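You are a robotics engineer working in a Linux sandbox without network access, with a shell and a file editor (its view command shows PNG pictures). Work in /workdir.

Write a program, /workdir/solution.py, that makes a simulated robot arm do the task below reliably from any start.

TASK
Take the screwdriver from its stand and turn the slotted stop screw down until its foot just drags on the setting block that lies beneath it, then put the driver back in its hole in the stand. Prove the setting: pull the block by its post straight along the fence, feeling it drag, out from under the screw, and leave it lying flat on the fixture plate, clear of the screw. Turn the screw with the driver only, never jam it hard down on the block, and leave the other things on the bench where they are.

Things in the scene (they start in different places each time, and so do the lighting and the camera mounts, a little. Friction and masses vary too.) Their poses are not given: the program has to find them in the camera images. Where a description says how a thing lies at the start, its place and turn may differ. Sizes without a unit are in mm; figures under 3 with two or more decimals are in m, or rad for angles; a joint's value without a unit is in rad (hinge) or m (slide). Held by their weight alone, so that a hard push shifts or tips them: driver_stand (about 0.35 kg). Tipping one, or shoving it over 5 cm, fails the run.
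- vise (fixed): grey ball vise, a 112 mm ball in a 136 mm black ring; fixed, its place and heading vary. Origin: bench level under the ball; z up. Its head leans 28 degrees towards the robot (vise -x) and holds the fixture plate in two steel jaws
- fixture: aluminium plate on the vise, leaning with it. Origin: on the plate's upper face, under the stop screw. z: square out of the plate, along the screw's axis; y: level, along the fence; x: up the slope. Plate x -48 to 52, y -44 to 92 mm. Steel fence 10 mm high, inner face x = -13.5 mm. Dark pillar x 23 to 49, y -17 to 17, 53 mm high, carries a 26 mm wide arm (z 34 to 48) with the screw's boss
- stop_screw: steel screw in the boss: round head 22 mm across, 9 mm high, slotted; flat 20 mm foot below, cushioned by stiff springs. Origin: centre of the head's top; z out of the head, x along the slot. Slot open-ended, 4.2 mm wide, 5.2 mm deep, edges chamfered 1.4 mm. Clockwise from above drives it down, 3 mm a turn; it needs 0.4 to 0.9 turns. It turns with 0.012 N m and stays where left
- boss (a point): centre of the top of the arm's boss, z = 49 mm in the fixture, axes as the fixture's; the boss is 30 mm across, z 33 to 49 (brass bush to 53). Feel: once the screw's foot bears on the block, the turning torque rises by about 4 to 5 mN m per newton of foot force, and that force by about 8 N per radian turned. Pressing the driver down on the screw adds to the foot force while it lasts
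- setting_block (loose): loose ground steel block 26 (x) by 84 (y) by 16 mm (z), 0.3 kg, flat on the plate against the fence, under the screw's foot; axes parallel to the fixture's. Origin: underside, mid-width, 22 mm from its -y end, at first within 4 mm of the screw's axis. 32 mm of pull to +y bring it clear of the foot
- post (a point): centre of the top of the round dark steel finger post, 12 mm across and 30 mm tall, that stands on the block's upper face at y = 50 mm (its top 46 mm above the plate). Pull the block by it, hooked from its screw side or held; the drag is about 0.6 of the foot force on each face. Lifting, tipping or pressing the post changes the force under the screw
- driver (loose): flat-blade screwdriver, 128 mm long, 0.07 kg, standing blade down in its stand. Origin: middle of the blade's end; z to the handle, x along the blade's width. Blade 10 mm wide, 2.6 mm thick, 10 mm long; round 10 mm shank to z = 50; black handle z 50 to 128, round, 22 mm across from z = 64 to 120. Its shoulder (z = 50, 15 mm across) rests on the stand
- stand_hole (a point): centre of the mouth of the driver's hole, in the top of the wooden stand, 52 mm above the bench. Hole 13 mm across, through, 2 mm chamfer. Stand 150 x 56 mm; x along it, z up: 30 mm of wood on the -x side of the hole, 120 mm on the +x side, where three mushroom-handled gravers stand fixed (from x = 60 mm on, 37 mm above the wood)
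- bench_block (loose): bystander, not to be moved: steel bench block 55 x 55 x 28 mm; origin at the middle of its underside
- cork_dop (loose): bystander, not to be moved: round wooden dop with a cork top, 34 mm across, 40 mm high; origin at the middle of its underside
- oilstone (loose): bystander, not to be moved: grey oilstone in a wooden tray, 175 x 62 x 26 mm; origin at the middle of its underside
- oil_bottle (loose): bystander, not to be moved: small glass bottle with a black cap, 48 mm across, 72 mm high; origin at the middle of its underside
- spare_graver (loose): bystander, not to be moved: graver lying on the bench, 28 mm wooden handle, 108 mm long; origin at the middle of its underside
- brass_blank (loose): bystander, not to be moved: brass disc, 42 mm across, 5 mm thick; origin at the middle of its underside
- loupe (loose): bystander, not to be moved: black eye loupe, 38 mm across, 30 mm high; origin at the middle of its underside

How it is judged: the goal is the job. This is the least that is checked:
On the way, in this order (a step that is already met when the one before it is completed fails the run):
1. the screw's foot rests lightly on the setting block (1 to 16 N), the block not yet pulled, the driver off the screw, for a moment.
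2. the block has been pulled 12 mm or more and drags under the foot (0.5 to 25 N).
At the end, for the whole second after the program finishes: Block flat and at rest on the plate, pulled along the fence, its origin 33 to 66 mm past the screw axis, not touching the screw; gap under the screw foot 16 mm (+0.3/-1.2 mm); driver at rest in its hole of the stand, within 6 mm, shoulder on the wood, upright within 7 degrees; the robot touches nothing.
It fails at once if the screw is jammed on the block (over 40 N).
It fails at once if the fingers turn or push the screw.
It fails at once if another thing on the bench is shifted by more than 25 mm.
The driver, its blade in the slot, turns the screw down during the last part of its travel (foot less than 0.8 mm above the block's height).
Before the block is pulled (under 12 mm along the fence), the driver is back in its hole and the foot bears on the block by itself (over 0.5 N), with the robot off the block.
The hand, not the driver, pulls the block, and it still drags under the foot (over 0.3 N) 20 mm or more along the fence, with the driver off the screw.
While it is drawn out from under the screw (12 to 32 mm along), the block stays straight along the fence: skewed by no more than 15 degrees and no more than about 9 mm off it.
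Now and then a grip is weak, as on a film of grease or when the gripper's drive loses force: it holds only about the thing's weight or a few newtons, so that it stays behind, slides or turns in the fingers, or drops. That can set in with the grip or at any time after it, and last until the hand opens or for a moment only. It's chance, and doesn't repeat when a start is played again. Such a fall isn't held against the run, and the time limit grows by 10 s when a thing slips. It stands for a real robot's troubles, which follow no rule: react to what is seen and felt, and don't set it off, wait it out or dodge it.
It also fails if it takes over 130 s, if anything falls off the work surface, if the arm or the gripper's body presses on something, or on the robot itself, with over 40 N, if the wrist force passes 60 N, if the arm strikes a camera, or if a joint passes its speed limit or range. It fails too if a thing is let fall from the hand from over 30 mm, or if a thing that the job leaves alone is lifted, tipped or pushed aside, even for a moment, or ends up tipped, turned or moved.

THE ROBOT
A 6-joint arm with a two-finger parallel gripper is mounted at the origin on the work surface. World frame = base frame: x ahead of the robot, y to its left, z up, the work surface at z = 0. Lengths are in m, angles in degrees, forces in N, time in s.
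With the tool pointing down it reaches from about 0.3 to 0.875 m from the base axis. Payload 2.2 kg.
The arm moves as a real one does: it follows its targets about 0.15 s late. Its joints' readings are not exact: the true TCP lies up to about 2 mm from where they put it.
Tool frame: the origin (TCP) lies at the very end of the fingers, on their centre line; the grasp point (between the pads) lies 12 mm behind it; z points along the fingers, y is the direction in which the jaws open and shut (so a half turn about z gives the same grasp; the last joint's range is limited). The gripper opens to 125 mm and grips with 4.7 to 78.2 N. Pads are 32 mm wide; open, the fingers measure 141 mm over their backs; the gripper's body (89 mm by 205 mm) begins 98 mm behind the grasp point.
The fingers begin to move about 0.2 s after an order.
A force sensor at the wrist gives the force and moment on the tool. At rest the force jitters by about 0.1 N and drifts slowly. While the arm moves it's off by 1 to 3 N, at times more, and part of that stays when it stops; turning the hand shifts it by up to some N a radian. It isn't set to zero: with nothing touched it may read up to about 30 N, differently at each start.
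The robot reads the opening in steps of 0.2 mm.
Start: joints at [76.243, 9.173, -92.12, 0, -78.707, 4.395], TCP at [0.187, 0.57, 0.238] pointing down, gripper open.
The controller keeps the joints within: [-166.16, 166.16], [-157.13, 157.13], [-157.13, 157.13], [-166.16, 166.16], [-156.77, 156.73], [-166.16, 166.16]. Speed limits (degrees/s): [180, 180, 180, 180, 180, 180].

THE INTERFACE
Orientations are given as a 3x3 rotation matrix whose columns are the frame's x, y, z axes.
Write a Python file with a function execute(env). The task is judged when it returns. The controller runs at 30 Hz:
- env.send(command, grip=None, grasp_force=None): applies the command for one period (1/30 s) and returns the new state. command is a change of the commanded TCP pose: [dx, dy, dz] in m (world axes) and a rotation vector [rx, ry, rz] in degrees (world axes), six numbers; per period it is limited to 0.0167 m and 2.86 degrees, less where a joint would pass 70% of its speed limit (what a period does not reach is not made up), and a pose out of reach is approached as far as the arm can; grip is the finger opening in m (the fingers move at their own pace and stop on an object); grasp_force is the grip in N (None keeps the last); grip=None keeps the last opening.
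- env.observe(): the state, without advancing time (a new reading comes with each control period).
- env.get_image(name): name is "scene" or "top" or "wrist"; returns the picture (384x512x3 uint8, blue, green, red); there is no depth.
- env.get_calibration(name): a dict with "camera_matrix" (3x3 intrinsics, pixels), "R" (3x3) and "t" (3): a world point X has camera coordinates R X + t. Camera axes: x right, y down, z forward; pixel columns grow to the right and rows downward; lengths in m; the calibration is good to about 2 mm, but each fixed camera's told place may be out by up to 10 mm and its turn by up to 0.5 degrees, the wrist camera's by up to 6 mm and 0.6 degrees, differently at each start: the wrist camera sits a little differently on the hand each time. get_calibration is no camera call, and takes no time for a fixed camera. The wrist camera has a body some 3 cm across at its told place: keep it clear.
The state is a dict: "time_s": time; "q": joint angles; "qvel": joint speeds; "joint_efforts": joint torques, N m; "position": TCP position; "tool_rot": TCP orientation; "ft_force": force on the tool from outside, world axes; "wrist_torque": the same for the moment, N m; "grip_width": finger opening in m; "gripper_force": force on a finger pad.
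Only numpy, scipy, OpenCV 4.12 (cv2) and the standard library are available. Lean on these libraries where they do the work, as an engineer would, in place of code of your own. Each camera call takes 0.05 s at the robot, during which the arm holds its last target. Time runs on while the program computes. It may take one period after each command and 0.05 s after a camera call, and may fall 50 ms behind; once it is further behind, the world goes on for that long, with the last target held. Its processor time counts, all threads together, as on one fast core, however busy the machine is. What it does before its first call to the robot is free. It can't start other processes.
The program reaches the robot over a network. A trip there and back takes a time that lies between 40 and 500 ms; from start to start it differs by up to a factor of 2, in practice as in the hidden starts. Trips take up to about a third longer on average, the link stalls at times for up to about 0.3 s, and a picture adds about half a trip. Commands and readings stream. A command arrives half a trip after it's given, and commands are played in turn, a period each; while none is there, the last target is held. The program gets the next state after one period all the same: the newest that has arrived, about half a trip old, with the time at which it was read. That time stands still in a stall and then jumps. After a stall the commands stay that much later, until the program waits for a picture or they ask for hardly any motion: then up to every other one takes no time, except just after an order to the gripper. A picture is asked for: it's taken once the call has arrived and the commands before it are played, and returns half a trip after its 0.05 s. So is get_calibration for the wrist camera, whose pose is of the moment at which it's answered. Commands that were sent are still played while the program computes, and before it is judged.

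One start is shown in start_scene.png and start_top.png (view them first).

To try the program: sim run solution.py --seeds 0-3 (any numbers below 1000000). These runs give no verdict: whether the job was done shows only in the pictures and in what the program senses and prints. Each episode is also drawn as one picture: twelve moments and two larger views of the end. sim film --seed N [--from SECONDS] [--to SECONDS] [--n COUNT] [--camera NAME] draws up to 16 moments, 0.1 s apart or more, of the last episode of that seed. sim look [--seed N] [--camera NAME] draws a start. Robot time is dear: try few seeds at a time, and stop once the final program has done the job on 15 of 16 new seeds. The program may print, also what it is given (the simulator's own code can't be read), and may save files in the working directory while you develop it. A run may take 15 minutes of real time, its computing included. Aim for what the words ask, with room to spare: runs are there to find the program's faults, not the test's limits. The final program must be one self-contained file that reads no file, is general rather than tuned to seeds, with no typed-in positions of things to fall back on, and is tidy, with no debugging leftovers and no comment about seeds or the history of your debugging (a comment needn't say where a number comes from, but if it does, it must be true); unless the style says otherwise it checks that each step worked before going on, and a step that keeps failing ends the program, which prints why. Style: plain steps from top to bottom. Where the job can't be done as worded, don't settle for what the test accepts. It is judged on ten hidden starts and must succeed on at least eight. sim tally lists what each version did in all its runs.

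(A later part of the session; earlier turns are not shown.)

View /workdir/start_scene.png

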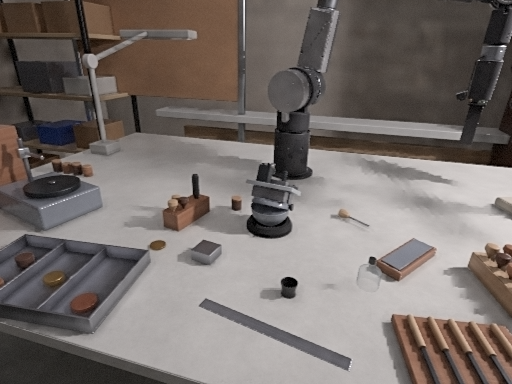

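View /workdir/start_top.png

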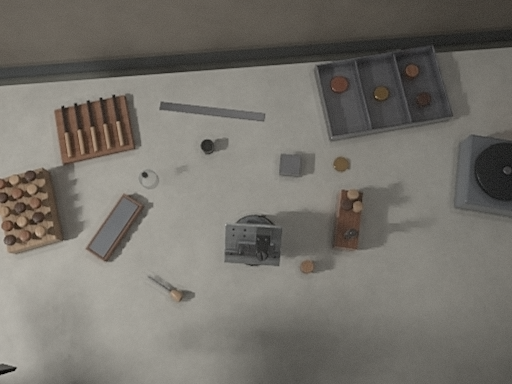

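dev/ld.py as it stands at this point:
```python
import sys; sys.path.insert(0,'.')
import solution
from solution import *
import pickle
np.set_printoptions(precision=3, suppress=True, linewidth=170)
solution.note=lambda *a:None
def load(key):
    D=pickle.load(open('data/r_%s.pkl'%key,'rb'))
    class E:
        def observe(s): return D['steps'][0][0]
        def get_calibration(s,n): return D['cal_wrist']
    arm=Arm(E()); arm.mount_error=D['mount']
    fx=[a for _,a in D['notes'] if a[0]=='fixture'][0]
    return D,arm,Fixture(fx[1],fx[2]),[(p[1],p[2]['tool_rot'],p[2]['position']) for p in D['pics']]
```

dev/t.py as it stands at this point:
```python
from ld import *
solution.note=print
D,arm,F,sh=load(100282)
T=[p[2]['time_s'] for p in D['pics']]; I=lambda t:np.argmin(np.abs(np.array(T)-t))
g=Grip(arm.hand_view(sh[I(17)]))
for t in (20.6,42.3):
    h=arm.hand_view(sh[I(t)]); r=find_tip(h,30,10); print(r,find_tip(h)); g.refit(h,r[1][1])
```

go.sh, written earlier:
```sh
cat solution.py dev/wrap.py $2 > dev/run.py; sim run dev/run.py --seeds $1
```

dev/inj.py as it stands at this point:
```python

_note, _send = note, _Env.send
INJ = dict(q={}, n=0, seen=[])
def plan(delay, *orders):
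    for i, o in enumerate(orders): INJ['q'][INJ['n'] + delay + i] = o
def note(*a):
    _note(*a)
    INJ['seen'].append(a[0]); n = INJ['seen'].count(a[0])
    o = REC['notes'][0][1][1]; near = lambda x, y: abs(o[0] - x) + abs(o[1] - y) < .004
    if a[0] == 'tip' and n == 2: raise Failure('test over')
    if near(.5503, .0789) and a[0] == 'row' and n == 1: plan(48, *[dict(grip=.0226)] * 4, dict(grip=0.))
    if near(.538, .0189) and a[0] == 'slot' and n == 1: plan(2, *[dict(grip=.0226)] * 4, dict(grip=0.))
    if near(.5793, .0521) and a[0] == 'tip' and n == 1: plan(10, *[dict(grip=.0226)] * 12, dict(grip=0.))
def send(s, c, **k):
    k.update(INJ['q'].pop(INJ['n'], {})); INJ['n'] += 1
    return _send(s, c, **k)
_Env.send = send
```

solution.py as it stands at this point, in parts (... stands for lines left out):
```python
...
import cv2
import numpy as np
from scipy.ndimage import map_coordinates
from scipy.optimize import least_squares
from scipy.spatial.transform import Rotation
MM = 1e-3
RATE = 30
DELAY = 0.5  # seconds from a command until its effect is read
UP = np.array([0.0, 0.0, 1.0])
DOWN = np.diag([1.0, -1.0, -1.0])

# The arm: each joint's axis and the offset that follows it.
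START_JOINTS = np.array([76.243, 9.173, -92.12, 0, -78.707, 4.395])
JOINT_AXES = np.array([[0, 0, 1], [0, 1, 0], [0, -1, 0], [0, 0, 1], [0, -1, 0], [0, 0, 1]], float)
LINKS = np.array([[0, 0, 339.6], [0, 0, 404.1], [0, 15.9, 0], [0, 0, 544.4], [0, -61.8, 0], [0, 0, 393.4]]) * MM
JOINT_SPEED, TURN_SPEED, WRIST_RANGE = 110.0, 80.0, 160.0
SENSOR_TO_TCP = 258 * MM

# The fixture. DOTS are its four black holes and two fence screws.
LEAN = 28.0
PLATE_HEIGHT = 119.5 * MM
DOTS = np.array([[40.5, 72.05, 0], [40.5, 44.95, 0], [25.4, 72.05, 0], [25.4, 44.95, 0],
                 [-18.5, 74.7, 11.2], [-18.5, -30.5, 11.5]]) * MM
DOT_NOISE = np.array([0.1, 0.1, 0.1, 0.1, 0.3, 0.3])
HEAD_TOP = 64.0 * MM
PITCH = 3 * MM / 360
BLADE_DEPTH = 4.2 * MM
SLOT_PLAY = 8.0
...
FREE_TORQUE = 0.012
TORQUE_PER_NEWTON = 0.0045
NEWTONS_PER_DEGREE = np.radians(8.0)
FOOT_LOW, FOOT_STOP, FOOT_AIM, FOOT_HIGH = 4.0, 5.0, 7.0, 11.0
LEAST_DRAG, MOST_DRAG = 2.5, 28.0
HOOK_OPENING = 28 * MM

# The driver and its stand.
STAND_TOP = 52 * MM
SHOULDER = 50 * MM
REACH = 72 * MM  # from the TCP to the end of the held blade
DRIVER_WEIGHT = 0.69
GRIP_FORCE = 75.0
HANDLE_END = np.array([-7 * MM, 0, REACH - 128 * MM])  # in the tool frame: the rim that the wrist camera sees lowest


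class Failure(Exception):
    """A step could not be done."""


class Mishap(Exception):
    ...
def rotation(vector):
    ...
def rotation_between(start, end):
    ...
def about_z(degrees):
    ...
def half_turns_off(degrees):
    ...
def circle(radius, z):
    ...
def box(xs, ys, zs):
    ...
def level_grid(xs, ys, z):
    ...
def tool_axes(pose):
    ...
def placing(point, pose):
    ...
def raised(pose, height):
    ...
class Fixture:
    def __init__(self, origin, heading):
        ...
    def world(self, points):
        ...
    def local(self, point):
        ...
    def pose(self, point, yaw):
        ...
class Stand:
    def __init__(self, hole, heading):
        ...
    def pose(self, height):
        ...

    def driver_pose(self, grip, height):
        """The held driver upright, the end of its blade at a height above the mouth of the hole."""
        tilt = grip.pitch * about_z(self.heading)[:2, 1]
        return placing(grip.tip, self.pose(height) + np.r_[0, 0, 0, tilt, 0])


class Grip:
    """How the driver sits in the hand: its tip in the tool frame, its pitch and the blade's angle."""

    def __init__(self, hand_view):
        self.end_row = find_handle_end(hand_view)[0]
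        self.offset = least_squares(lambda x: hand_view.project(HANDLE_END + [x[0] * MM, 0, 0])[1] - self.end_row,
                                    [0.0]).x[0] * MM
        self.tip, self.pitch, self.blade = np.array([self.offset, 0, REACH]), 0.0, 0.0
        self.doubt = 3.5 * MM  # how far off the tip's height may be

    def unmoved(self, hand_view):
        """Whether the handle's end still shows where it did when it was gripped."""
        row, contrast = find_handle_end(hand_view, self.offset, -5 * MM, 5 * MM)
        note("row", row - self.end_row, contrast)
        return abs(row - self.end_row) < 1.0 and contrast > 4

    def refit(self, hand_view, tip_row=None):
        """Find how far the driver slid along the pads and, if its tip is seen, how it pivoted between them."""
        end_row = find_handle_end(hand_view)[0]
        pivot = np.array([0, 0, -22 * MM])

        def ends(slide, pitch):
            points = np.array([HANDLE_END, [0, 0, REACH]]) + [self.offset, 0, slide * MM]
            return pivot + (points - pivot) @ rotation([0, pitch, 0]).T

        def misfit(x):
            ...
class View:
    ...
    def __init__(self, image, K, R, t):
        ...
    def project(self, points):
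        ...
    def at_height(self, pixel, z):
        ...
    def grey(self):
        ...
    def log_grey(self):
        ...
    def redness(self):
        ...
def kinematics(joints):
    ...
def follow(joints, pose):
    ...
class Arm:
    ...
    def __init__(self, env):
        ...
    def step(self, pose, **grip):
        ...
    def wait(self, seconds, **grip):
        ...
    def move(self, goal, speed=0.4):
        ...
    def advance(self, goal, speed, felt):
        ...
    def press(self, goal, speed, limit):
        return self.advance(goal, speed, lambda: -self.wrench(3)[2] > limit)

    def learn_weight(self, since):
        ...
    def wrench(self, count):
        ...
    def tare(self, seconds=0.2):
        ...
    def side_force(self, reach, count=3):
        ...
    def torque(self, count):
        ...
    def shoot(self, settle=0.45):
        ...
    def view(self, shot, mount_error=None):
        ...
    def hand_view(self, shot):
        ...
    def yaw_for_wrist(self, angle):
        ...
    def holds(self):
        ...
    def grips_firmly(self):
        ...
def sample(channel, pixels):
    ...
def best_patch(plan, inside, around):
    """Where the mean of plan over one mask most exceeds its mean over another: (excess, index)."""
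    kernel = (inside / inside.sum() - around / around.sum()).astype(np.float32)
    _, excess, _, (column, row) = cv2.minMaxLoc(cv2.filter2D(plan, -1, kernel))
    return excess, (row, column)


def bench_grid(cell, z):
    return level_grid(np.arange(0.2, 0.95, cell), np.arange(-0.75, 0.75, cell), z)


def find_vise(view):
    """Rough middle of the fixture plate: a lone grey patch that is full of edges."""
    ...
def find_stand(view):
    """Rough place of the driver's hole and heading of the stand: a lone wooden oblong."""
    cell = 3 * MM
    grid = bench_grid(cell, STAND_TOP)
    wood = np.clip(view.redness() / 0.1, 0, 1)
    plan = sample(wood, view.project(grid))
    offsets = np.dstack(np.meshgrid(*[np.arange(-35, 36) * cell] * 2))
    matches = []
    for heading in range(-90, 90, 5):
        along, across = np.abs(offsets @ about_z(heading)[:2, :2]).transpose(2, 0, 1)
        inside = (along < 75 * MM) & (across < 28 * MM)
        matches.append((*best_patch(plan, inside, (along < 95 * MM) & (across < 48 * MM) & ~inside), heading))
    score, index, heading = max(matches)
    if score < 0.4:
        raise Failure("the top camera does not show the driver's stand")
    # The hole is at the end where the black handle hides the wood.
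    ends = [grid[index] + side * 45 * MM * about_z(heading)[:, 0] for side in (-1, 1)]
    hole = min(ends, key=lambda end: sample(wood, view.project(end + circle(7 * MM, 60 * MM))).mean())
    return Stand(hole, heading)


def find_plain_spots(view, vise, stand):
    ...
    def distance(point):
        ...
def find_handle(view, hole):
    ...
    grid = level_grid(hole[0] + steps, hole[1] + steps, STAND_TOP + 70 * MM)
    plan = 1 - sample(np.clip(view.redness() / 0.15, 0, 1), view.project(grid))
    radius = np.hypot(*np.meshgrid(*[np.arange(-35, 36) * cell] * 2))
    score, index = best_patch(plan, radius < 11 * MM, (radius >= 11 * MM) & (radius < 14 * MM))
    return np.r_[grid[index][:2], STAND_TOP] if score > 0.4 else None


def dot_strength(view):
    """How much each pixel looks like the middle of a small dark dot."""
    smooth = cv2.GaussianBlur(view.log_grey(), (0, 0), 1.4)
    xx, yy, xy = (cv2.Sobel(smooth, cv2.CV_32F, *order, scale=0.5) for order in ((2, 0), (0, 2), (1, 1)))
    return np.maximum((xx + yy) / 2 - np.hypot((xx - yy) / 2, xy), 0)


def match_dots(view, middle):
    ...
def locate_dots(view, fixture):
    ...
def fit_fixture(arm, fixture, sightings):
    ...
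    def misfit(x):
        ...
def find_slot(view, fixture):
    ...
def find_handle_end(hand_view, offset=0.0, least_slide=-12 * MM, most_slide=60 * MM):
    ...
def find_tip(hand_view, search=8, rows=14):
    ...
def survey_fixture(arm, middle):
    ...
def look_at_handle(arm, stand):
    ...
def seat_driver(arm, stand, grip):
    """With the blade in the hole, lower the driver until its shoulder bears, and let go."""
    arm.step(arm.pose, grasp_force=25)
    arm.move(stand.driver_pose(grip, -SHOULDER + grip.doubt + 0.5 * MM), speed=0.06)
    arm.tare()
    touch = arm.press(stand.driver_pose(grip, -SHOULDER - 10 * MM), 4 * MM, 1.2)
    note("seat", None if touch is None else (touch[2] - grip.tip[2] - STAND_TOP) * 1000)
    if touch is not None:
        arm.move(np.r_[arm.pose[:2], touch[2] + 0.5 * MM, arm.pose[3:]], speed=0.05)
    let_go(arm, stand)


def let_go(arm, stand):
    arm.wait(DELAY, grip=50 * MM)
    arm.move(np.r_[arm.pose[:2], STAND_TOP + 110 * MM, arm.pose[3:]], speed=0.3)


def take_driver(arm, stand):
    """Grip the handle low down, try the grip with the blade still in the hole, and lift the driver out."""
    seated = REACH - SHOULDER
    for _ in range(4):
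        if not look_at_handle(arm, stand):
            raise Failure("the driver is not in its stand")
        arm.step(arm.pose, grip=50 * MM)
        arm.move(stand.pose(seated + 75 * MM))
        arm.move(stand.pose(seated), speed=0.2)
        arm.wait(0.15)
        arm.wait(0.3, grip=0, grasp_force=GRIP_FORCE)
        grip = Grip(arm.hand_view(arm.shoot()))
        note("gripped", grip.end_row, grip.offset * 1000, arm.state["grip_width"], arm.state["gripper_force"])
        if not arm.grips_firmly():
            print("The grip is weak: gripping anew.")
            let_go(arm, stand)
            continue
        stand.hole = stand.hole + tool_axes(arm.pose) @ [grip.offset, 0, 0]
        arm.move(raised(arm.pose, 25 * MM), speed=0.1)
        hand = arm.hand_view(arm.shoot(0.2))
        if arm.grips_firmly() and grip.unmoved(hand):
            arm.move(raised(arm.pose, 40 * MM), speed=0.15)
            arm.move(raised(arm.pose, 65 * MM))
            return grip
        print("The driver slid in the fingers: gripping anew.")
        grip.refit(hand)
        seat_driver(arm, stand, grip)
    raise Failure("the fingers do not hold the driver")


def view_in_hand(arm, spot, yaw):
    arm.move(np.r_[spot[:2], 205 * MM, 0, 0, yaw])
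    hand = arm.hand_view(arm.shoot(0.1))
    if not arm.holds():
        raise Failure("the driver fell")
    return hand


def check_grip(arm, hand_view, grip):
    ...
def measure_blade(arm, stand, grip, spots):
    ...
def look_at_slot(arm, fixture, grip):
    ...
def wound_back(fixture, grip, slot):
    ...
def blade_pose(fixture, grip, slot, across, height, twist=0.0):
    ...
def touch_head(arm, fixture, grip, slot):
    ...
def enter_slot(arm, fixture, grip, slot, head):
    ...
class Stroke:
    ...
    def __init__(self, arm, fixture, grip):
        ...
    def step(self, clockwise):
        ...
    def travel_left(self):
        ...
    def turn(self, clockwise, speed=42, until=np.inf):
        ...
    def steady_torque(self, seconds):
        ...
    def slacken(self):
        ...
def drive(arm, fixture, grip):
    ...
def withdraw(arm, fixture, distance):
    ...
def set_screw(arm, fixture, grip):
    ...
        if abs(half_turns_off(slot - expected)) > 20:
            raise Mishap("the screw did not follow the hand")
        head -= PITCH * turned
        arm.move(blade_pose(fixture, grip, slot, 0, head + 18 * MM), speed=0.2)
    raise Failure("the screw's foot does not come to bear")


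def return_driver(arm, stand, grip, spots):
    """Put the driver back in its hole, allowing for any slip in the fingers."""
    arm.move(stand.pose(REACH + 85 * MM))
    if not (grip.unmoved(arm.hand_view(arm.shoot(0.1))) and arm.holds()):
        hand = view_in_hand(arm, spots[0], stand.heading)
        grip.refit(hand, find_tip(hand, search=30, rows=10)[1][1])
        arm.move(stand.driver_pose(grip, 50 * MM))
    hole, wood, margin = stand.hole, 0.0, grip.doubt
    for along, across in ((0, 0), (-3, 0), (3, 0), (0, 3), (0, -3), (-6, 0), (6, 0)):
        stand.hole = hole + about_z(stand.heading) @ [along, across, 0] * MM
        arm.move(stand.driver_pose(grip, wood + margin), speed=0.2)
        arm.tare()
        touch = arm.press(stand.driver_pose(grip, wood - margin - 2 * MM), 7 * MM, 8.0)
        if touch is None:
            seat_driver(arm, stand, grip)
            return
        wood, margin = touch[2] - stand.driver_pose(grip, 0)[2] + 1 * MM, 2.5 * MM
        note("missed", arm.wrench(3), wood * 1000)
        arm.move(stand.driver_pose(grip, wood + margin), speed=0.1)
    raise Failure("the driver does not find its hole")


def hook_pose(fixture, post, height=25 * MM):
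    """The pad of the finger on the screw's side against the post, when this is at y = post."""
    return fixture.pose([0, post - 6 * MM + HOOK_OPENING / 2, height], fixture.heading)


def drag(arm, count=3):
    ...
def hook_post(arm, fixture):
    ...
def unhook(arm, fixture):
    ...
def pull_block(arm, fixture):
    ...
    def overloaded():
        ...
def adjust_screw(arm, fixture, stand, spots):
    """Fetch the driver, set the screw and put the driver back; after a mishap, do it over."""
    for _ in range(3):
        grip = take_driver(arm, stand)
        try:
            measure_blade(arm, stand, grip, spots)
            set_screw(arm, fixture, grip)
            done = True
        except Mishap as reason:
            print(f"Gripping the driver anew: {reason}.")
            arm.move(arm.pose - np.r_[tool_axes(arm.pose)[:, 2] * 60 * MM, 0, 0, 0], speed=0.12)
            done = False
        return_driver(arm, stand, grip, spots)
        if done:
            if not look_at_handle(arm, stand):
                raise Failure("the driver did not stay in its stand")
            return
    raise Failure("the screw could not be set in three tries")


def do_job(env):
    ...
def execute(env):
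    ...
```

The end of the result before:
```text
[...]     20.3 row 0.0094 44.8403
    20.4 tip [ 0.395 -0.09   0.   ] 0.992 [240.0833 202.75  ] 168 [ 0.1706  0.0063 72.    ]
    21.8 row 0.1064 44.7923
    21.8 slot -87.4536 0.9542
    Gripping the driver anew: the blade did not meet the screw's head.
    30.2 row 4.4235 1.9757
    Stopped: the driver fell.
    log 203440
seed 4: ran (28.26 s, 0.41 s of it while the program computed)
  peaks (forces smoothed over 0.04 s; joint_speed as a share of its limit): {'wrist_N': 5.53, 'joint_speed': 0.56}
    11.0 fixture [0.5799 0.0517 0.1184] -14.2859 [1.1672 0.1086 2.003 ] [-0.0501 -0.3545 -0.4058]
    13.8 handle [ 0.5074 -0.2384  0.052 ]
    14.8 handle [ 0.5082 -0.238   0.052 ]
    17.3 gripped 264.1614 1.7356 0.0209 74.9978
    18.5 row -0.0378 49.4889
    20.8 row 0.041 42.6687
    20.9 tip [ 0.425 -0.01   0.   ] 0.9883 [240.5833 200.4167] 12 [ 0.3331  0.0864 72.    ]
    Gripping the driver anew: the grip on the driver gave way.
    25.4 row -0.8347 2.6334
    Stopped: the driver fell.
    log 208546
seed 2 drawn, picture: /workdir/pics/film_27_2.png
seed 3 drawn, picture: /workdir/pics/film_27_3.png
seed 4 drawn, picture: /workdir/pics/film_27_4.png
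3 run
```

```bash
cd /workdir; python3 -c "
import cv2,numpy as np
cv2.imwrite('m.png',np.vstack([cv2.imread('pics/film_27_%d.png'%i)[450:] for i in (2,3,4)]))"; sim film --seed 3 --from 22 --to 25 --n 12; sim film --seed 4 --from 21 --to 24.5 --n 12 --camera top
```

View /workdir/m.png

```text
picture: /workdir/pics/part_0_3.png
picture: /workdir/pics/part_1_4.png
```

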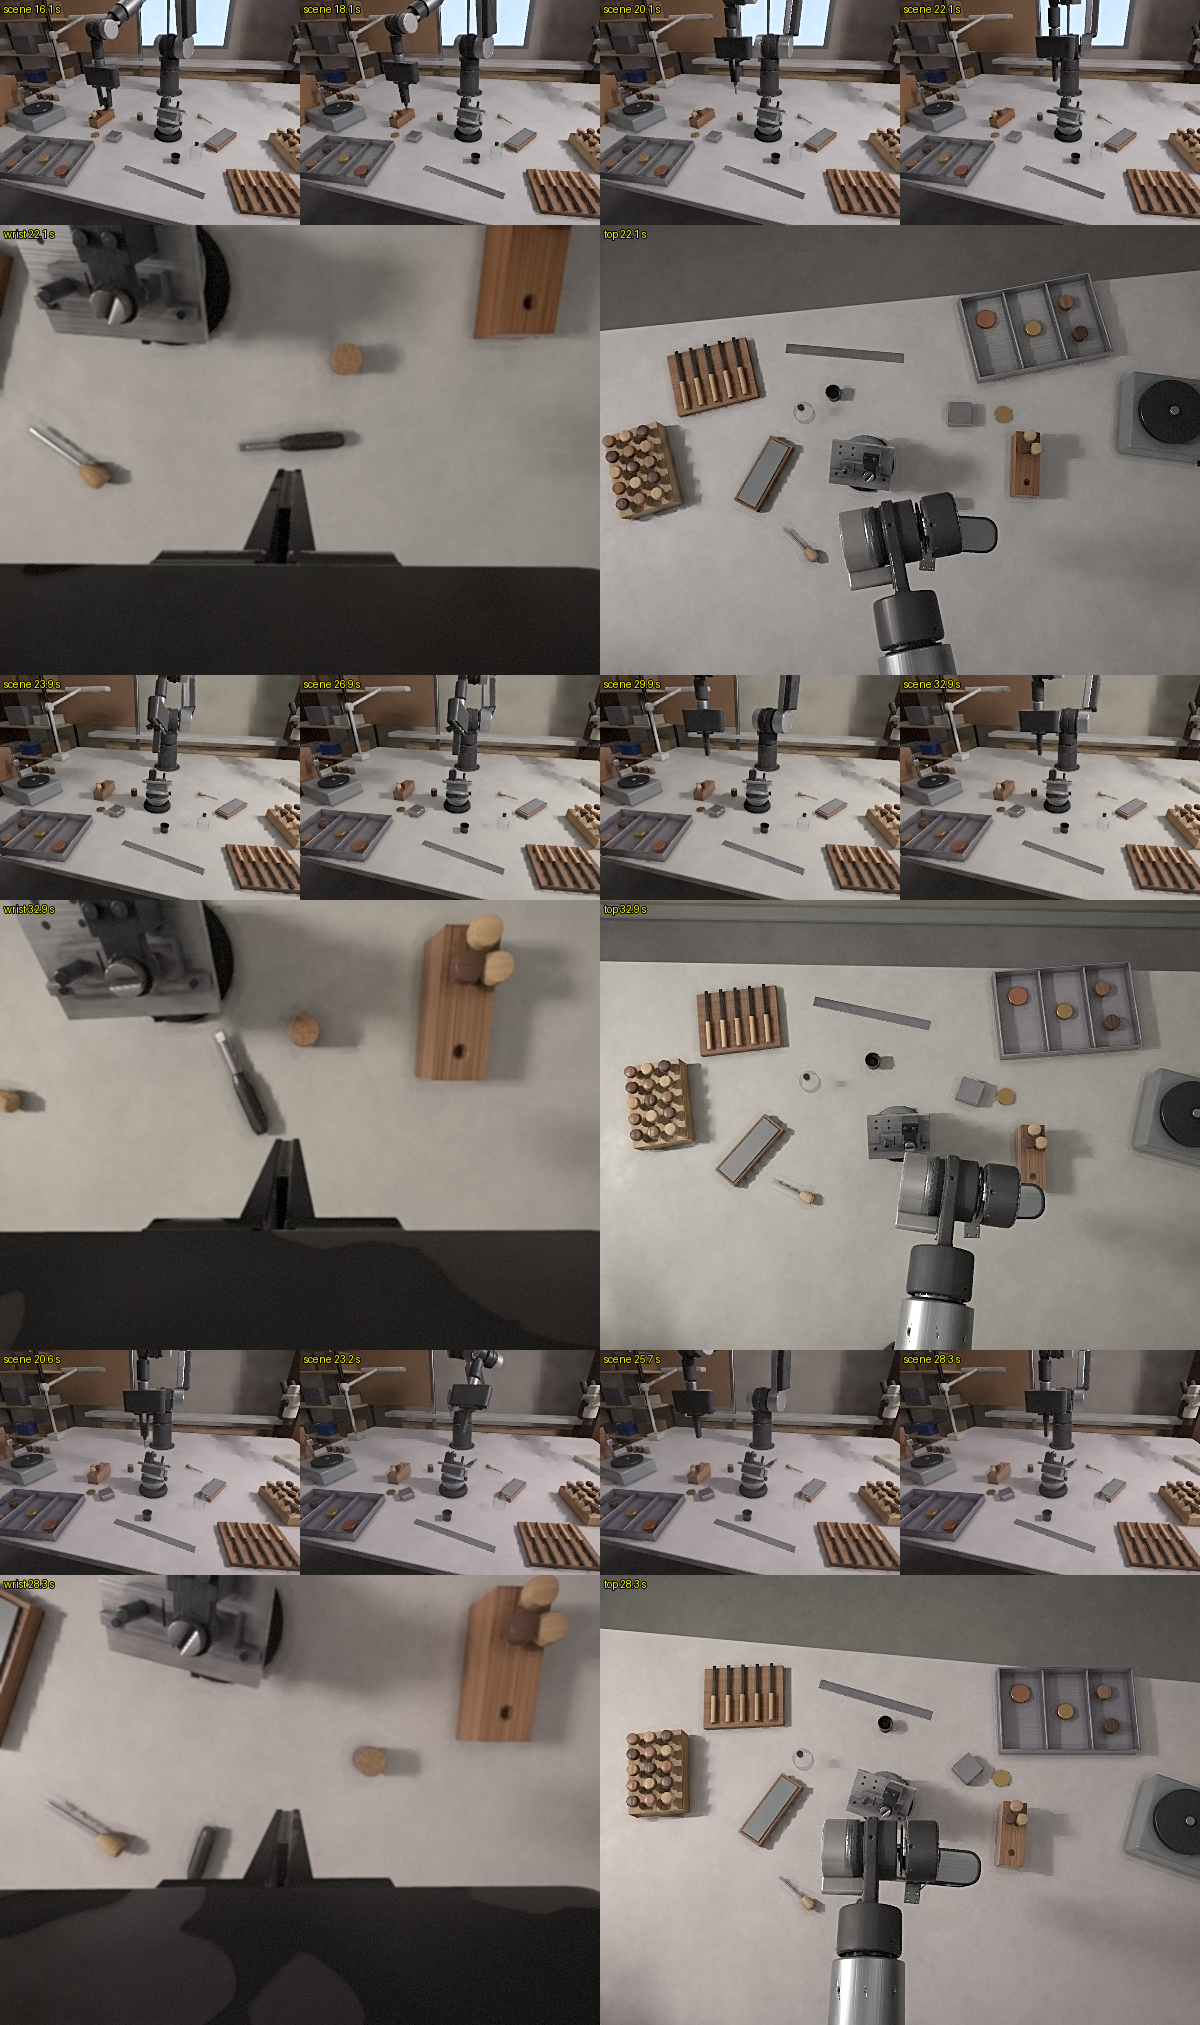

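```bash
cd /workdir; cat > dev/t.py <<'E'
from ld import *
def go(j,a,b,n=60):
    mx=np.zeros(6); mn=999
    for p in np.linspace(a,b,n): j=follow(follow(j,p),p); mx=np.maximum(mx,abs(j)); mn=min(mn,abs(j[4]))
    return j,mx,mn
S=np.r_[kinematics(START_JOINTS)[0],0,0,71.848]
mid=np.array([.45,-.1,.3,0,0,-10]); j0=go(START_JOINTS,S,mid)[0]
class G: pass
def frames(j):
    R,p=np.eye(3),np.zeros(3); o=[]
    for a,l,q in zip(JOINT_AXES,LINKS,j): R=R@rotation(a*q); p=p+R@l; o.append(p)
    return np.array(o)[[1,3,4]].round(2).tolist()
for hole in ((.43,-.22),(.53,-.34),(.43,-.32)):
  for az in (45,60):
    for pitch,h in ((-75,az),(75,az-180)):
        g=G(); g.pitch=pitch; g.tip=rotation([0,pitch,0])@[0,0,.095]+[0,0,-.005]
        st=Stand(np.r_[hole,.052],h); p=st.driver_pose(g,.12); j,mx,mn=go(j0,mid,p); j,_,_=go(j,p,st.driver_pose(g,-.05))
        print(hole,az,pitch,j.round(0),mx.round(0),round(mn),frames(j),(tool_axes(p)@rotation([0,pitch,0]))[:,2])
E
python3 dev/t.py; python3 -c "
import cv2,numpy as np
cv2.imwrite('m.png',np.hstack([cv2.resize(cv2.imread('pics/look_2.png')[0:260,0:260],None,fx=3,fy=3),cv2.resize(cv2.imread('pics/look_20.png')[124:384,252:512],None,fx=3,fy=3)]))"
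```

View /workdir/m.png

```text
(0.43, -0.22) 45 -75 [ -70.   35. -108.   61.  -92. -148.] [ 70.  18. 116.  63. 100. 132.] 80 [[0.08, -0.22, 0.67], [0.21, -0.52, 0.23], [0.16, -0.49, 0.2]] [-0. -0. -1.]
(0.43, -0.22) 45 75 [ -70.   35. -108.   61.  -92.   32.] [ 70.  18. 116.  63. 100.  48.] 80 [[0.08, -0.22, 0.67], [0.21, -0.52, 0.23], [0.16, -0.49, 0.2]] [-0. -0. -1.]
(0.43, -0.22) 60 -75 [ -64.   42.  -96.   54. -100. -146.] [ 64.  25. 108.  57. 108. 133.] 84 [[0.12, -0.24, 0.64], [0.29, -0.56, 0.23], [0.24, -0.54, 0.2]] [ 0. -0. -1.]
(0.43, -0.22) 60 75 [ -64.   42.  -96.   54. -100.   34.] [ 64.  25. 108.  57. 108.  47.] 84 [[0.12, -0.24, 0.64], [0.29, -0.56, 0.23], [0.24, -0.54, 0.2]] [-0. -0. -1.]
(0.53, -0.34) 45 -75 [ -66.   48.  -85.   65.  -94. -137.] [ 66.  32. 108.  67. 100. 124.] 79 [[0.12, -0.27, 0.61], [0.3, -0.63, 0.24], [0.26, -0.61, 0.2]] [-0. -0. -1.]
(0.53, -0.34) 45 75 [-66.  48. -85.  65. -94.  43.] [ 66.  32. 108.  67. 100.  56.] 79 [[0.12, -0.27, 0.61], [0.3, -0.63, 0.24], [0.26, -0.61, 0.2]] [-0. -0. -1.]
(0.53, -0.34) 60 -75 [ -61.   57.  -69.   58. -105. -134.] [ 62.  42. 106.  62. 111. 124.] 83 [[0.16, -0.3, 0.56], [0.39, -0.68, 0.24], [0.34, -0.66, 0.2]] [ 0. -0. -1.]
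(0.53, -0.34) 60 75 [ -61.   57.  -69.   58. -105.   46.] [ 62.  42. 106.  62. 111.  56.] 83 [[0.16, -0.3, 0.56], [0.39, -0.68, 0.24], [0.34, -0.66, 0.2]] [-0. -0. -1.]
(0.43, -0.32) 45 -75 [ -73.   43.  -94.   59.  -97. -143.] [ 73.  26. 111.  62. 104. 130.] 80 [[0.08, -0.27, 0.63], [0.21, -0.61, 0.23], [0.16, -0.59, 0.2]] [-0. -0. -1.]
(0.43, -0.32) 45 75 [-73.  43. -94.  59. -97.  37.] [ 73.  26. 111.  62. 104.  50.] 80 [[0.08, -0.27, 0.63], [0.21, -0.61, 0.23], [0.16, -0.59, 0.2]] [-0. -0. -1.]
(0.43, -0.32) 60 -75 [ -68.   51.  -81.   53. -106. -142.] [ 68.  35. 107.  56. 114. 131.] 84 [[0.12, -0.29, 0.59], [0.29, -0.66, 0.23], [0.24, -0.64, 0.2]] [ 0. -0. -1.]
(0.43, -0.32) 60 75 [ -68.   51.  -81.   53. -106.   38.] [ 68.  35. 107.  56. 114.  49.] 84 [[0.12, -0.29, 0.59], [0.29, -0.66, 0.23], [0.24, -0.64, 0.2]] [-0. -0. -1.]
```

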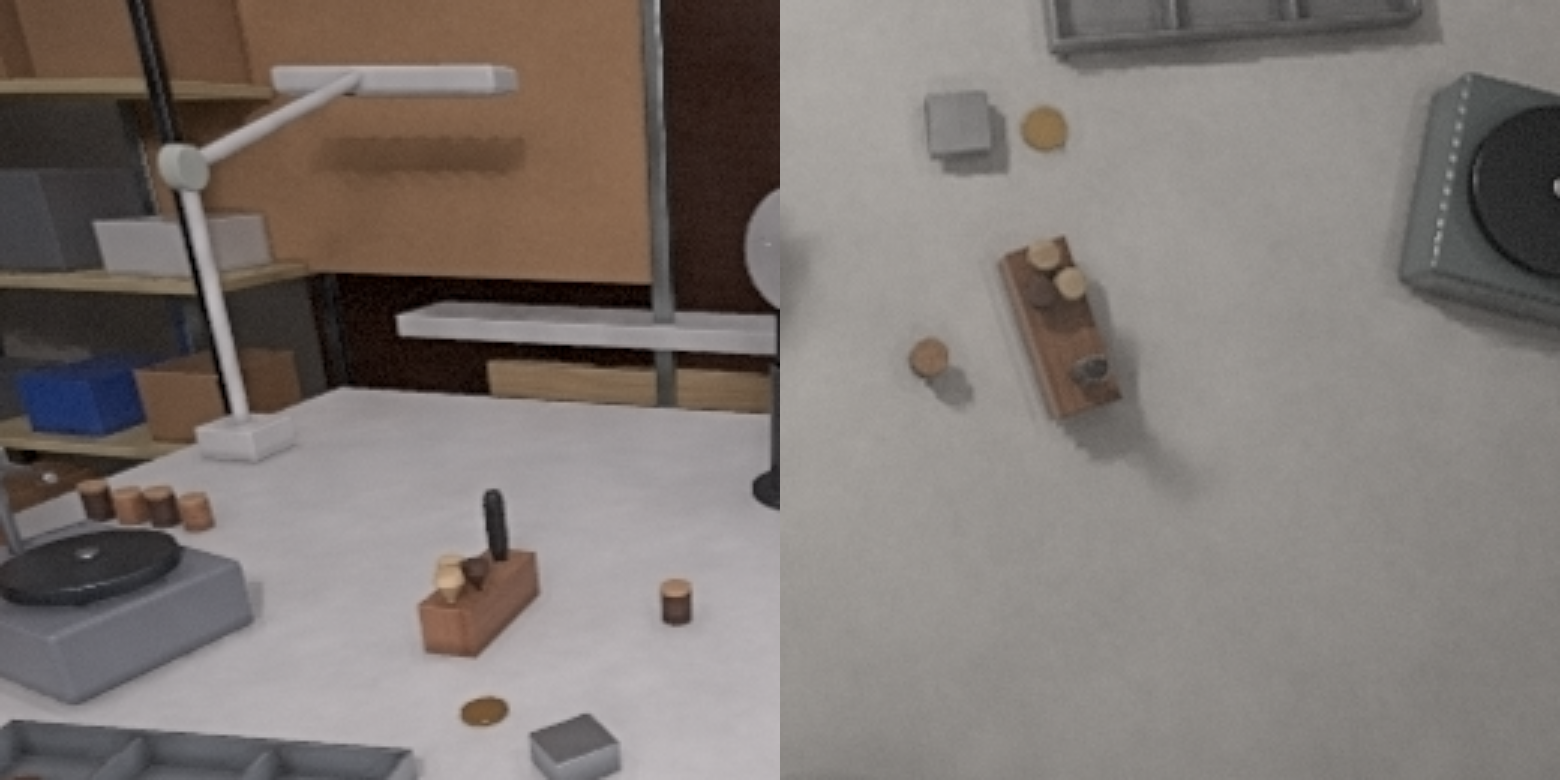

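```bash
cd /workdir; python3 - <<'E'
s=open('solution.py').read()
def rep(a,b):
    global s
    assert s.count(a)==1,(s.count(a),a); s=s.replace(a,b)
def between(a,b,new):
    global s
    i=s.index(a); j=s.index(b,i); s=s[:i]+new+s[j:]
between("class Grip:","    def unmoved",'''class Grip:
    """How the driver sits in the hand: its tip in the tool frame and its pitch about the jaws' axis."""

    def __init__(self, tip, pitch, doubt):
        self.tip, self.pitch = tip, pitch
        self.doubt = doubt  # how far off the tip may be along the driver


class WorkingGrip(Grip):
    """The driver along the tool's axis, where the wrist camera can watch it."""

    def __init__(self, hand_view):
        self.end_row = find_handle_end(hand_view)[0]
        self.offset = least_squares(lambda x: hand_view.project(HANDLE_END + [x[0] * MM, 0, 0])[1] - self.end_row,
                                    [0.0]).x[0] * MM
        self.blade = 0.0  # the blade's angle about the tool's axis
        super().__init__(np.array([self.offset, 0, REACH]), 0.0, 3.5 * MM)

''')
rep("grip = Grip(arm.hand_view","grip = WorkingGrip(arm.hand_view")
rep('''        return self.advance(goal, speed, lambda: -self.wrench(3)[2] > limit)
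''','''        """Advance until a force of limit opposes the motion."""
        back = (self.pose[:3] - goal[:3]) @ tool_axes(goal)
        return self.advance(goal, speed, lambda: self.wrench(3)[:3] @ back > limit * np.linalg.norm(back))
''')
rep('''            swing = ''','''            if np.any(np.abs(joints) > JOINT_RANGE):
                raise Failure("a pose that the job needs is out of the joints' range")
            swing = ''')
rep("JOINT_SPEED, TURN_SPEED,","JOINT_RANGE = np.array([165, 156, 156, 165, 155, 165])\nJOINT_SPEED, TURN_SPEED,")
rep('''def dot_strength(''','''def find_lying_driver(view, grid, headings, vise):
    """The black handle on bare bench: (its middle, the heading of the blade's end), or None."""
    cell = grid[0, 1, 0] - grid[0, 0, 0]
    grey, pixels = view.log_grey()[:FINGER_ROW], view.project(grid)
    plan = np.clip((np.median(grey) - sample(grey, pixels)) / 0.8, 0, 1)
    plan[(pixels[..., 1] > FINGER_ROW) | (np.linalg.norm((grid - vise)[..., :2], axis=2) < 90 * MM)] = 0
    score, index, heading = best_oblong(plan, cell, headings, (39 * MM, 10 * MM), 14 * MM)
    note("lying", score, grid[index], heading)
    if score < 0.5:
        return None
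    strip = level_grid(np.arange(48, 86) * MM, np.arange(-9, 10) * MM, 0)

    def shank_contrast(toward):
        return np.abs(np.diff(sample(view.grey(), view.project(grid[index] + strip @ about_z(toward).T)), axis=0)).mean()

    return grid[index], max((heading, heading + 180), key=shank_contrast)


def dot_strength(''')
rep('''def bench_grid(''','''def best_oblong(plan, cell, headings, half_size, border):
    """The oblong that stands out most from a border around it: (excess, index, heading)."""
    steps = int(np.hypot(half_size[0] + border, half_size[1] + border) / cell)
    offsets = np.dstack(np.meshgrid(*[np.arange(-steps, steps + 1) * cell] * 2))
    matches = []
    for heading in headings:
        beyond = (np.abs(offsets @ about_z(heading)[:2, :2]) - half_size).max(axis=2)
        matches.append((*best_patch(plan, beyond < 0, (beyond >= 0) & (beyond < border)), heading))
    return max(matches)


def bench_grid(''')
between("    offsets = np.dstack(np.meshgrid(*[np.arange(-35, 36) * cell] * 2))\n    matches","    if score < 0.4:",'''    score, index, heading = best_oblong(plan, cell, range(-90, 90, 5), (75 * MM, 28 * MM), 20 * MM)
''')
rep("GRIP_FORCE = 75.0\n","GRIP_FORCE = 75.0\nFINGER_ROW = 195  # the hand shows in the wrist picture below this row\n")
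rep('''        if not look_at_handle(arm, stand):
            raise Failure("the driver is not in its stand")
        arm.step(arm.pose, grip=50 * MM)
''','''        ensure_driver_in_stand(arm, stand, fixture)
        arm.step(arm.pose, grip=50 * MM)
''')
rep("def take_driver(arm, stand):","def take_driver(arm, stand, fixture):")
rep("take_driver(arm, stand)\n","take_driver(arm, stand, fixture)\n")
rep('''            if not look_at_handle(arm, stand):
                raise Failure("the driver did not stay in its stand")
''','''            ensure_driver_in_stand(arm, stand, fixture)
''')
rep('''    hand = arm.hand_view(arm.shoot(0.1))
    if not arm.holds():
        raise Failure("the driver fell")
    return hand
''','''    return arm.hand_view(arm.shoot(0.1))
''')
i=s.index("    hole, wood, margin = stand.hole"); j=s.index("def hook_pose"); probe=s[i:j]
between("def return_driver","def hook_pose",'''def return_driver(arm, stand, grip, spots):
    """Put the driver, if it is still in the hand, back in its hole, allowing for any slip in the fingers."""
    arm.move(stand.pose(REACH + 85 * MM))
    if arm.holds() and not grip.unmoved(arm.hand_view(arm.shoot(0.1))):
        hand = view_in_hand(arm, spots[0], stand.heading)
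        grip.refit(hand, find_tip(hand, search=30, rows=10)[1][1])
        arm.move(stand.driver_pose(grip, 50 * MM))
    if arm.holds():
        insert_driver(arm, stand, grip)


''')
rep("def take_driver(",'''def insert_driver(arm, stand, grip):
    """Feel for the hole with the blade, then seat the driver in it."""
'''+probe+'''def locate_fallen_driver(arm, stand, fixture):
    """Search the bench around vise and stand, then look closer: (handle's middle, heading of the blade)."""
    vise, between = fixture.world([0, 24 * MM, 0]), (fixture.origin + stand.hole) / 2
    for back in (0.2, 0.03):
        arm.move(np.r_[max(between[0] - back, 0.32), between[1], 0.3, 0, 0, 0])
        view = arm.view(arm.shoot())
        xs, ys = np.arange(-0.13, 0.2, 3 * MM), np.arange(-0.4, 0.4, 3 * MM)
        found = find_lying_driver(view, level_grid(view.centre[0] + xs, view.centre[1] + ys, 11 * MM), range(0, 180, 6), vise)
        if found is not None:
            middle, heading = found
            arm.move(np.r_[middle[0] - 100 * MM, middle[1], 0.23, 0, 0, 0])
            steps = np.arange(-70, 71) * MM
            grid = level_grid(middle[0] + steps, middle[1] + steps, 11 * MM)
            found = find_lying_driver(arm.view(arm.shoot()), grid, np.arange(heading - 8, heading + 8.1), vise)
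        if found is not None:
            return found
    raise Failure("the driver is neither in its stand nor lying free on the bench")


def stand_up_driver(arm, stand, fixture):
    """Pick the fallen driver up across its handle and, with the hand on its side, put it in its hole."""
    lean = 15.0
    arm.step(arm.pose, grip=45 * MM)
    middle, heading = locate_fallen_driver(arm, stand, fixture)
    bearing = np.degrees(np.arctan2(middle[1], middle[0]))
    yaw = bearing + half_turns_off(heading - bearing)
    pick = np.r_[middle - UP * 5.5 * MM, -lean * about_z(heading)[:2, 1], yaw]
    away = np.r_[-tool_axes(pick)[:, 2], 0, 0, 0]
    plate = level_grid(np.linspace(-48, 52, 6) * MM, np.linspace(-44, 92, 8) * MM, 0).reshape(-1, 3)
    x, y, _ = ((fixture.world(np.r_[plate, circle(15 * MM, HEAD_TOP)]) - pick[:3]) @ tool_axes(pick)).T
    if np.any((x > -50 * MM) & (x < 90 * MM) & (np.abs(y) < 108 * MM)):
        raise Failure("the driver fell too close to the vise to be picked up")
    arm.move(pick + 0.2 * away)
    arm.move(pick + 6 * MM * away, speed=0.2)
    arm.tare()
    if arm.press(pick, 6 * MM, 3.0) is not None:
        arm.move(np.r_[arm.state["position"], pick[3:]] + 1 * MM * away)
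    arm.wait(0.9, grip=0, grasp_force=GRIP_FORCE)
    tip = (middle + 89 * MM * about_z(heading)[:, 0] - arm.pose[:3]) @ tool_axes(pick) * [1, 0, 1]
    grip = Grip(tip, np.copysign(90 - lean, tip[0]), 7 * MM)
    arm.move(pick + 0.24 * away, speed=0.25)
    if not arm.holds():
        return
    # The hand reaches in from the stand's outer side, across the line from the robot.
    reach_in = np.degrees(np.arctan2(stand.hole[1], stand.hole[0])) + 88
    from_side = Stand(stand.hole, reach_in - 180 if grip.pitch > 0 else reach_in)
    arm.move(from_side.driver_pose(grip, 100 * MM))
    insert_driver(arm, from_side, grip)
    arm.move(raised(arm.pose, 60 * MM))


def ensure_driver_in_stand(arm, stand, fixture):
    for _ in range(2):
        if look_at_handle(arm, stand):
            return
        print("The driver is not in its stand: fetching it from the bench.")
        stand_up_driver(arm, stand, fixture)
    if not look_at_handle(arm, stand):
        raise Failure("the driver could not be put back in its stand")


def take_driver(''')
s=s.replace("(touch[2] - grip.tip[2] - STAND_TOP) * 1000)","(touch[2] - stand.driver_pose(grip, 0)[2]) * 1000)")
open('solution.py','w').write(s)
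i=open('dev/inj.py').read().replace("if a[0] == 'tip' and n == 2: raise Failure('test over')","if a[0] == 'gripped' and n == 2: raise Failure('test over')")
open('dev/inj.py','w').write(i)
E
sh go.sh 2-4 dev/inj.py | grep -v  -e printed
```

```text
seed 2: ran (23.31 s, 0.36 s of it while the program computed)
  peaks (forces smoothed over 0.04 s; joint_speed as a share of its limit): {'wrist_N': 5.55, 'joint_speed': 0.58}
    10.8 fixture [0.5509 0.0785 0.1193] -14.539 [0.2449 4.9233 0.3247] [-0.2007  0.1309 -0.2077]
    13.5 handle [ 0.4903 -0.2744  0.052 ]
    14.5 handle [ 0.4903 -0.2744  0.052 ]
    17.0 gripped 275.5982 0.969 0.0219 4.9024
    The grip is weak: gripping anew.
    19.4 handle [ 0.4903 -0.2748  0.052 ]
    21.9 gripped 275.8247 0.8322 0.0209 74.9993
    Stopped: test over.
    WEAK [17.075] 13
    log 300282
seed 3: ran (59.15 s, 0.54 s of it while the program computed)
  peaks (forces smoothed over 0.04 s; joint_speed as a share of its limit): {'wrist_N': 8.49, 'joint_speed': 0.56}
    10.9 fixture [0.5387 0.0188 0.1201] 2.9894 [ 0.6445  1.7365 -1.9482] [-0.1293 -0.316  -0.0317]
    13.8 handle [ 0.4658 -0.267   0.052 ]
    14.7 handle [ 0.4658 -0.2666  0.052 ]
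    17.1 gripped 270.84 0.7947 0.0209 74.999
    18.2 row -0.0181 50.7505
    20.3 row 0.0357 48.1161
    20.3 tip [ 0.395 -0.09   0.   ] 0.9897 [240.25   202.4167] 164 [ 0.4577  0.2134 72.    ]
    21.9 row 0.0424 46.0952
    21.9 slot -87.2595 0.9407
    Gripping the driver anew: the blade did not meet the screw's head.
    30.8 handle None
    The driver is not in its stand: fetching it from the bench.
    32.6 lying 0.6142 [ 0.4114 -0.0632  0.011 ] 18
    33.8 lying 0.6038 [ 0.4104 -0.0612  0.011 ] 21.0
    50.9 seat -50.5917
    55.3 handle [ 0.4667 -0.2674  0.052 ]
    57.7 gripped 271.1117 0.6335 0.0209 74.998
    Stopped: test over.
    log 303440
seed 4: ran (54.1 s, 0.57 s of it while the program computed)
  peaks (forces smoothed over 0.04 s; joint_speed as a share of its limit): {'wrist_N': 7.33, 'joint_speed': 0.6}
    11.1 fixture [0.5799 0.0518 0.1184] -14.2399 [ 1.3299 -0.5199  2.4359] [-0.157  -0.3792 -0.3664]
    13.9 handle [ 0.5074 -0.2384  0.052 ]
    14.9 handle [ 0.5082 -0.238   0.052 ]
    17.4 gripped 264.1026 1.3192 0.0209 74.9975
    18.5 row 0.0053 49.3649
    20.9 row 0.1237 42.5524
    20.9 tip [ 0.425 -0.01   0.   ] 0.9886 [240.5833 200.4167] 12 [ 0.2202  0.0439 72.    ]
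    Gripping the driver anew: the grip on the driver gave way.
    26.1 handle None
    The driver is not in its stand: fetching it from the bench.
    27.9 lying 0.6061 [0.3354 0.1004 0.011 ] 150
    29.7 lying 0.5497 [0.3274 0.1034 0.011 ] 158.0
    46.2 seat -48.5838
    50.1 handle [ 0.5092 -0.2392  0.052 ]
    52.6 gripped 264.8221 0.883 0.0209 74.9981
    Stopped: test over.
    log 308546
seed 2 drawn, picture: /workdir/pics/film_30_2.png
seed 3 drawn, picture: /workdir/pics/film_30_3.png
seed 4 drawn, picture: /workdir/pics/film_30_4.png
3 run
```

```bash
cd /workdir; sim film --seed 3 --from 35 --to 56 --n 12; cat > dev/t.py <<'E'
from ld import *
solution.note=lambda *a:print('  ',*a)
out=[]
for key,ts in ((303440,(32.6,33.8,30.8,13.8,20.3)),(308546,(27.9,29.7,26.1,20.9)),(200282,(20.5,)),(2433,(14,20.8)),(3834,(15,22.8)),(2038,(14,21.7))):
    D,arm,F,sh=load(key); T=np.array([p[2]['time_s'] for p in D['pics']])
    for t in ts:
        v=arm.view(sh[np.argmin(abs(T-t))]); print(key,t,end='')
        find_lying_driver(v,level_grid(v.centre[0]+np.arange(-.13,.2,.003),v.centre[1]+np.arange(-.4,.4,.003),.011),range(0,180,6),F.world([0,.024,0]))
        if t in (32.6,33.8,27.9,29.7): out.append(v.image)
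cv2.imwrite('m.png',np.vstack([np.hstack(out[:2]),np.hstack(out[2:])]))
E
python3 dev/t.py; ls -t pics | head -1
```

View /workdir/m.png

View /workdir/pics/part_2_3.png

```text
picture: /workdir/pics/part_2_3.png
303440 32.6   lying 0.6143514513969421 [ 0.411 -0.063  0.011] 18
303440 33.8   lying 0.5943058133125305 [ 0.409 -0.063  0.011] 24
303440 30.8   lying 0.5871102809906006 [ 0.418 -0.061  0.011] 12
303440 13.8   lying 0.45651116967201233 [ 0.658 -0.001  0.011] 174
303440 20.3   lying 0.4954874813556671 [0.409 0.264 0.011] 90
308546 27.9   lying 0.6060566902160645 [0.335 0.1   0.011] 150
308546 29.7   lying 0.6626124978065491 [0.5   0.342 0.011] 0
308546 26.1   lying 0.40515050292015076 [0.661 0.139 0.011] 132
308546 20.9   lying 0.564524233341217 [0.686 0.087 0.011] 108
200282 20.5   lying 0.6172160506248474 [0.652 0.174 0.011] 0
2433 14   lying 0.4834020733833313 [0.691 0.101 0.011] 96
2433 20.8   lying 0.5635182857513428 [0.662 0.168 0.011] 156
3834 15   lying 0.4846879839897156 [ 0.651 -0.342  0.011] 138
3834 22.8   lying 0.4193325936794281 [ 0.421 -0.1    0.011] 120
2038 14   lying 0.4425089657306671 [ 0.588 -0.322  0.011] 108
2038 21.7   lying 0.5901960134506226 [0.633 0.29  0.011] 78
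part_2_3.png
```

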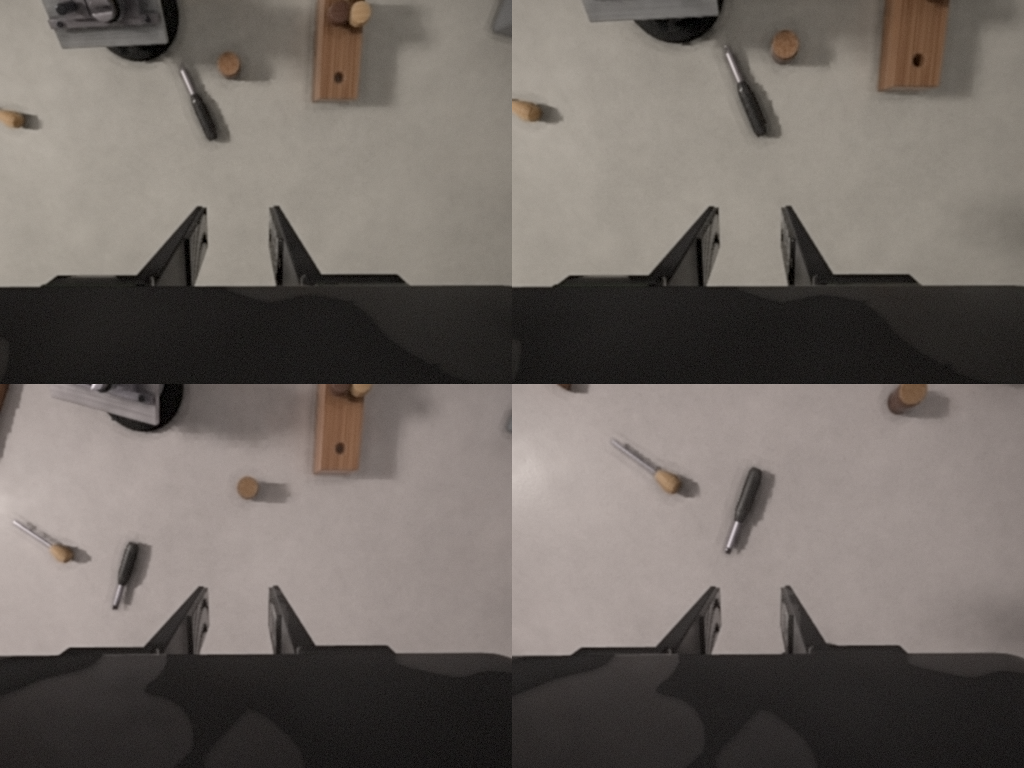

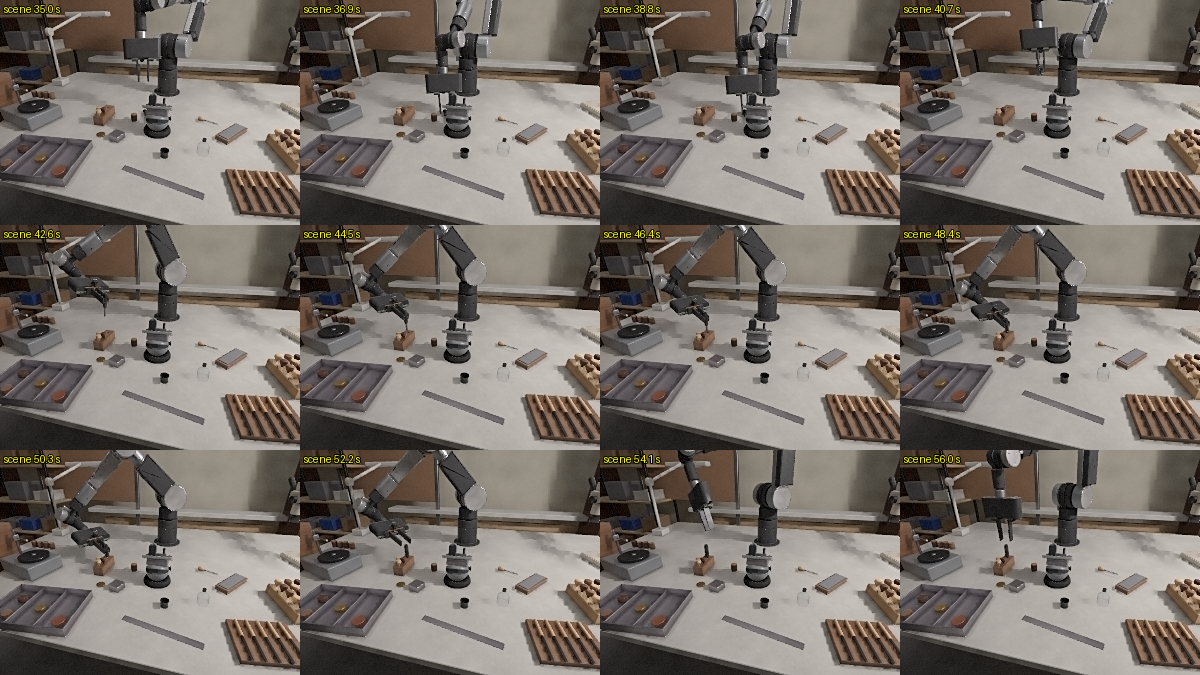

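```bash
cd /workdir; python3 - <<'E'
s=open('solution.py').read()
def between(a,b,new):
    global s
    i=s.index(a); j=s.index(b,i); s=s[:i]+new+s[j:]
between('''    grey, pixels = view.log_grey()[:FINGER_ROW]''','    strip = level_grid','''    grey, coloured = view.log_grey(), view.redness() > 0.07
    black = np.clip((np.median(grey[:FINGER_ROW]) - grey - 0.5) / 0.4, 0, 1) * ~coloured
    black[FINGER_ROW:] = black[0] = black[:, 0] = black[:, -1] = 0
    plan = sample(black.astype(np.float32), view.project(grid))
    plan[np.linalg.norm((grid - vise)[..., :2], axis=2) < 90 * MM] = 0
    score, index, heading = best_oblong(plan, cell, headings, (39 * MM, 10 * MM), 14 * MM)
    under_fingers = level_grid(np.arange(-20, 21, 2) * MM, np.r_[-34:-15:2, 16:35:2] * MM, 0) @ about_z(heading).T
    crowded = sample(np.maximum(black, coloured), view.project(grid[index] + under_fingers)).mean() > 0.1
    note("lying", score, grid[index], heading, crowded)
    if score < 0.6 or crowded:
        return None
''')
open('solution.py','w').write(s)
E
python3 dev/t.py
```

```text
303440 32.6   lying 0.7602893114089966 [ 0.411 -0.063  0.011] 24 False
303440 33.8   lying 0.7597214579582214 [ 0.409 -0.063  0.011] 24 False
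303440 30.8   lying 0.7447364926338196 [ 0.415 -0.064  0.011] 24 False
303440 13.8   lying 0.1933031529188156 [ 0.466 -0.268  0.011] 84 True
303440 20.3   lying 0.497321754693985 [0.613 0.105 0.011] 126 True
308546 27.9   lying 0.6884911060333252 [0.329 0.1   0.011] 156 False
308546 29.7   lying 0.6921305656433105 [0.326 0.105 0.011] 162 False
308546 26.1   lying 0.16687683761119843 [ 0.64  -0.002  0.011] 36 True
308546 20.9   lying 0.24540330469608307 [0.611 0.174 0.011] 114 False
200282 20.5   lying 0.7143345475196838 [0.652 0.171 0.011] 0 True
2433 14   lying 0.3508793115615845 [ 0.637 -0.103  0.011] 96 False
2433 20.8   lying 0.22113393247127533 [ 0.635 -0.099  0.011] 102 False
3834 15   lying 0.5533684492111206 [ 0.552 -0.678  0.011] 102 True
3834 22.8   lying 0.12881451845169067 [ 0.406 -0.109  0.011] 24 True
2038 14   lying 0.4946807324886322 [ 0.66  -0.088  0.011] 96 False
2038 21.7   lying 0.37081488966941833 [0.621 0.227 0.011] 78 True
```

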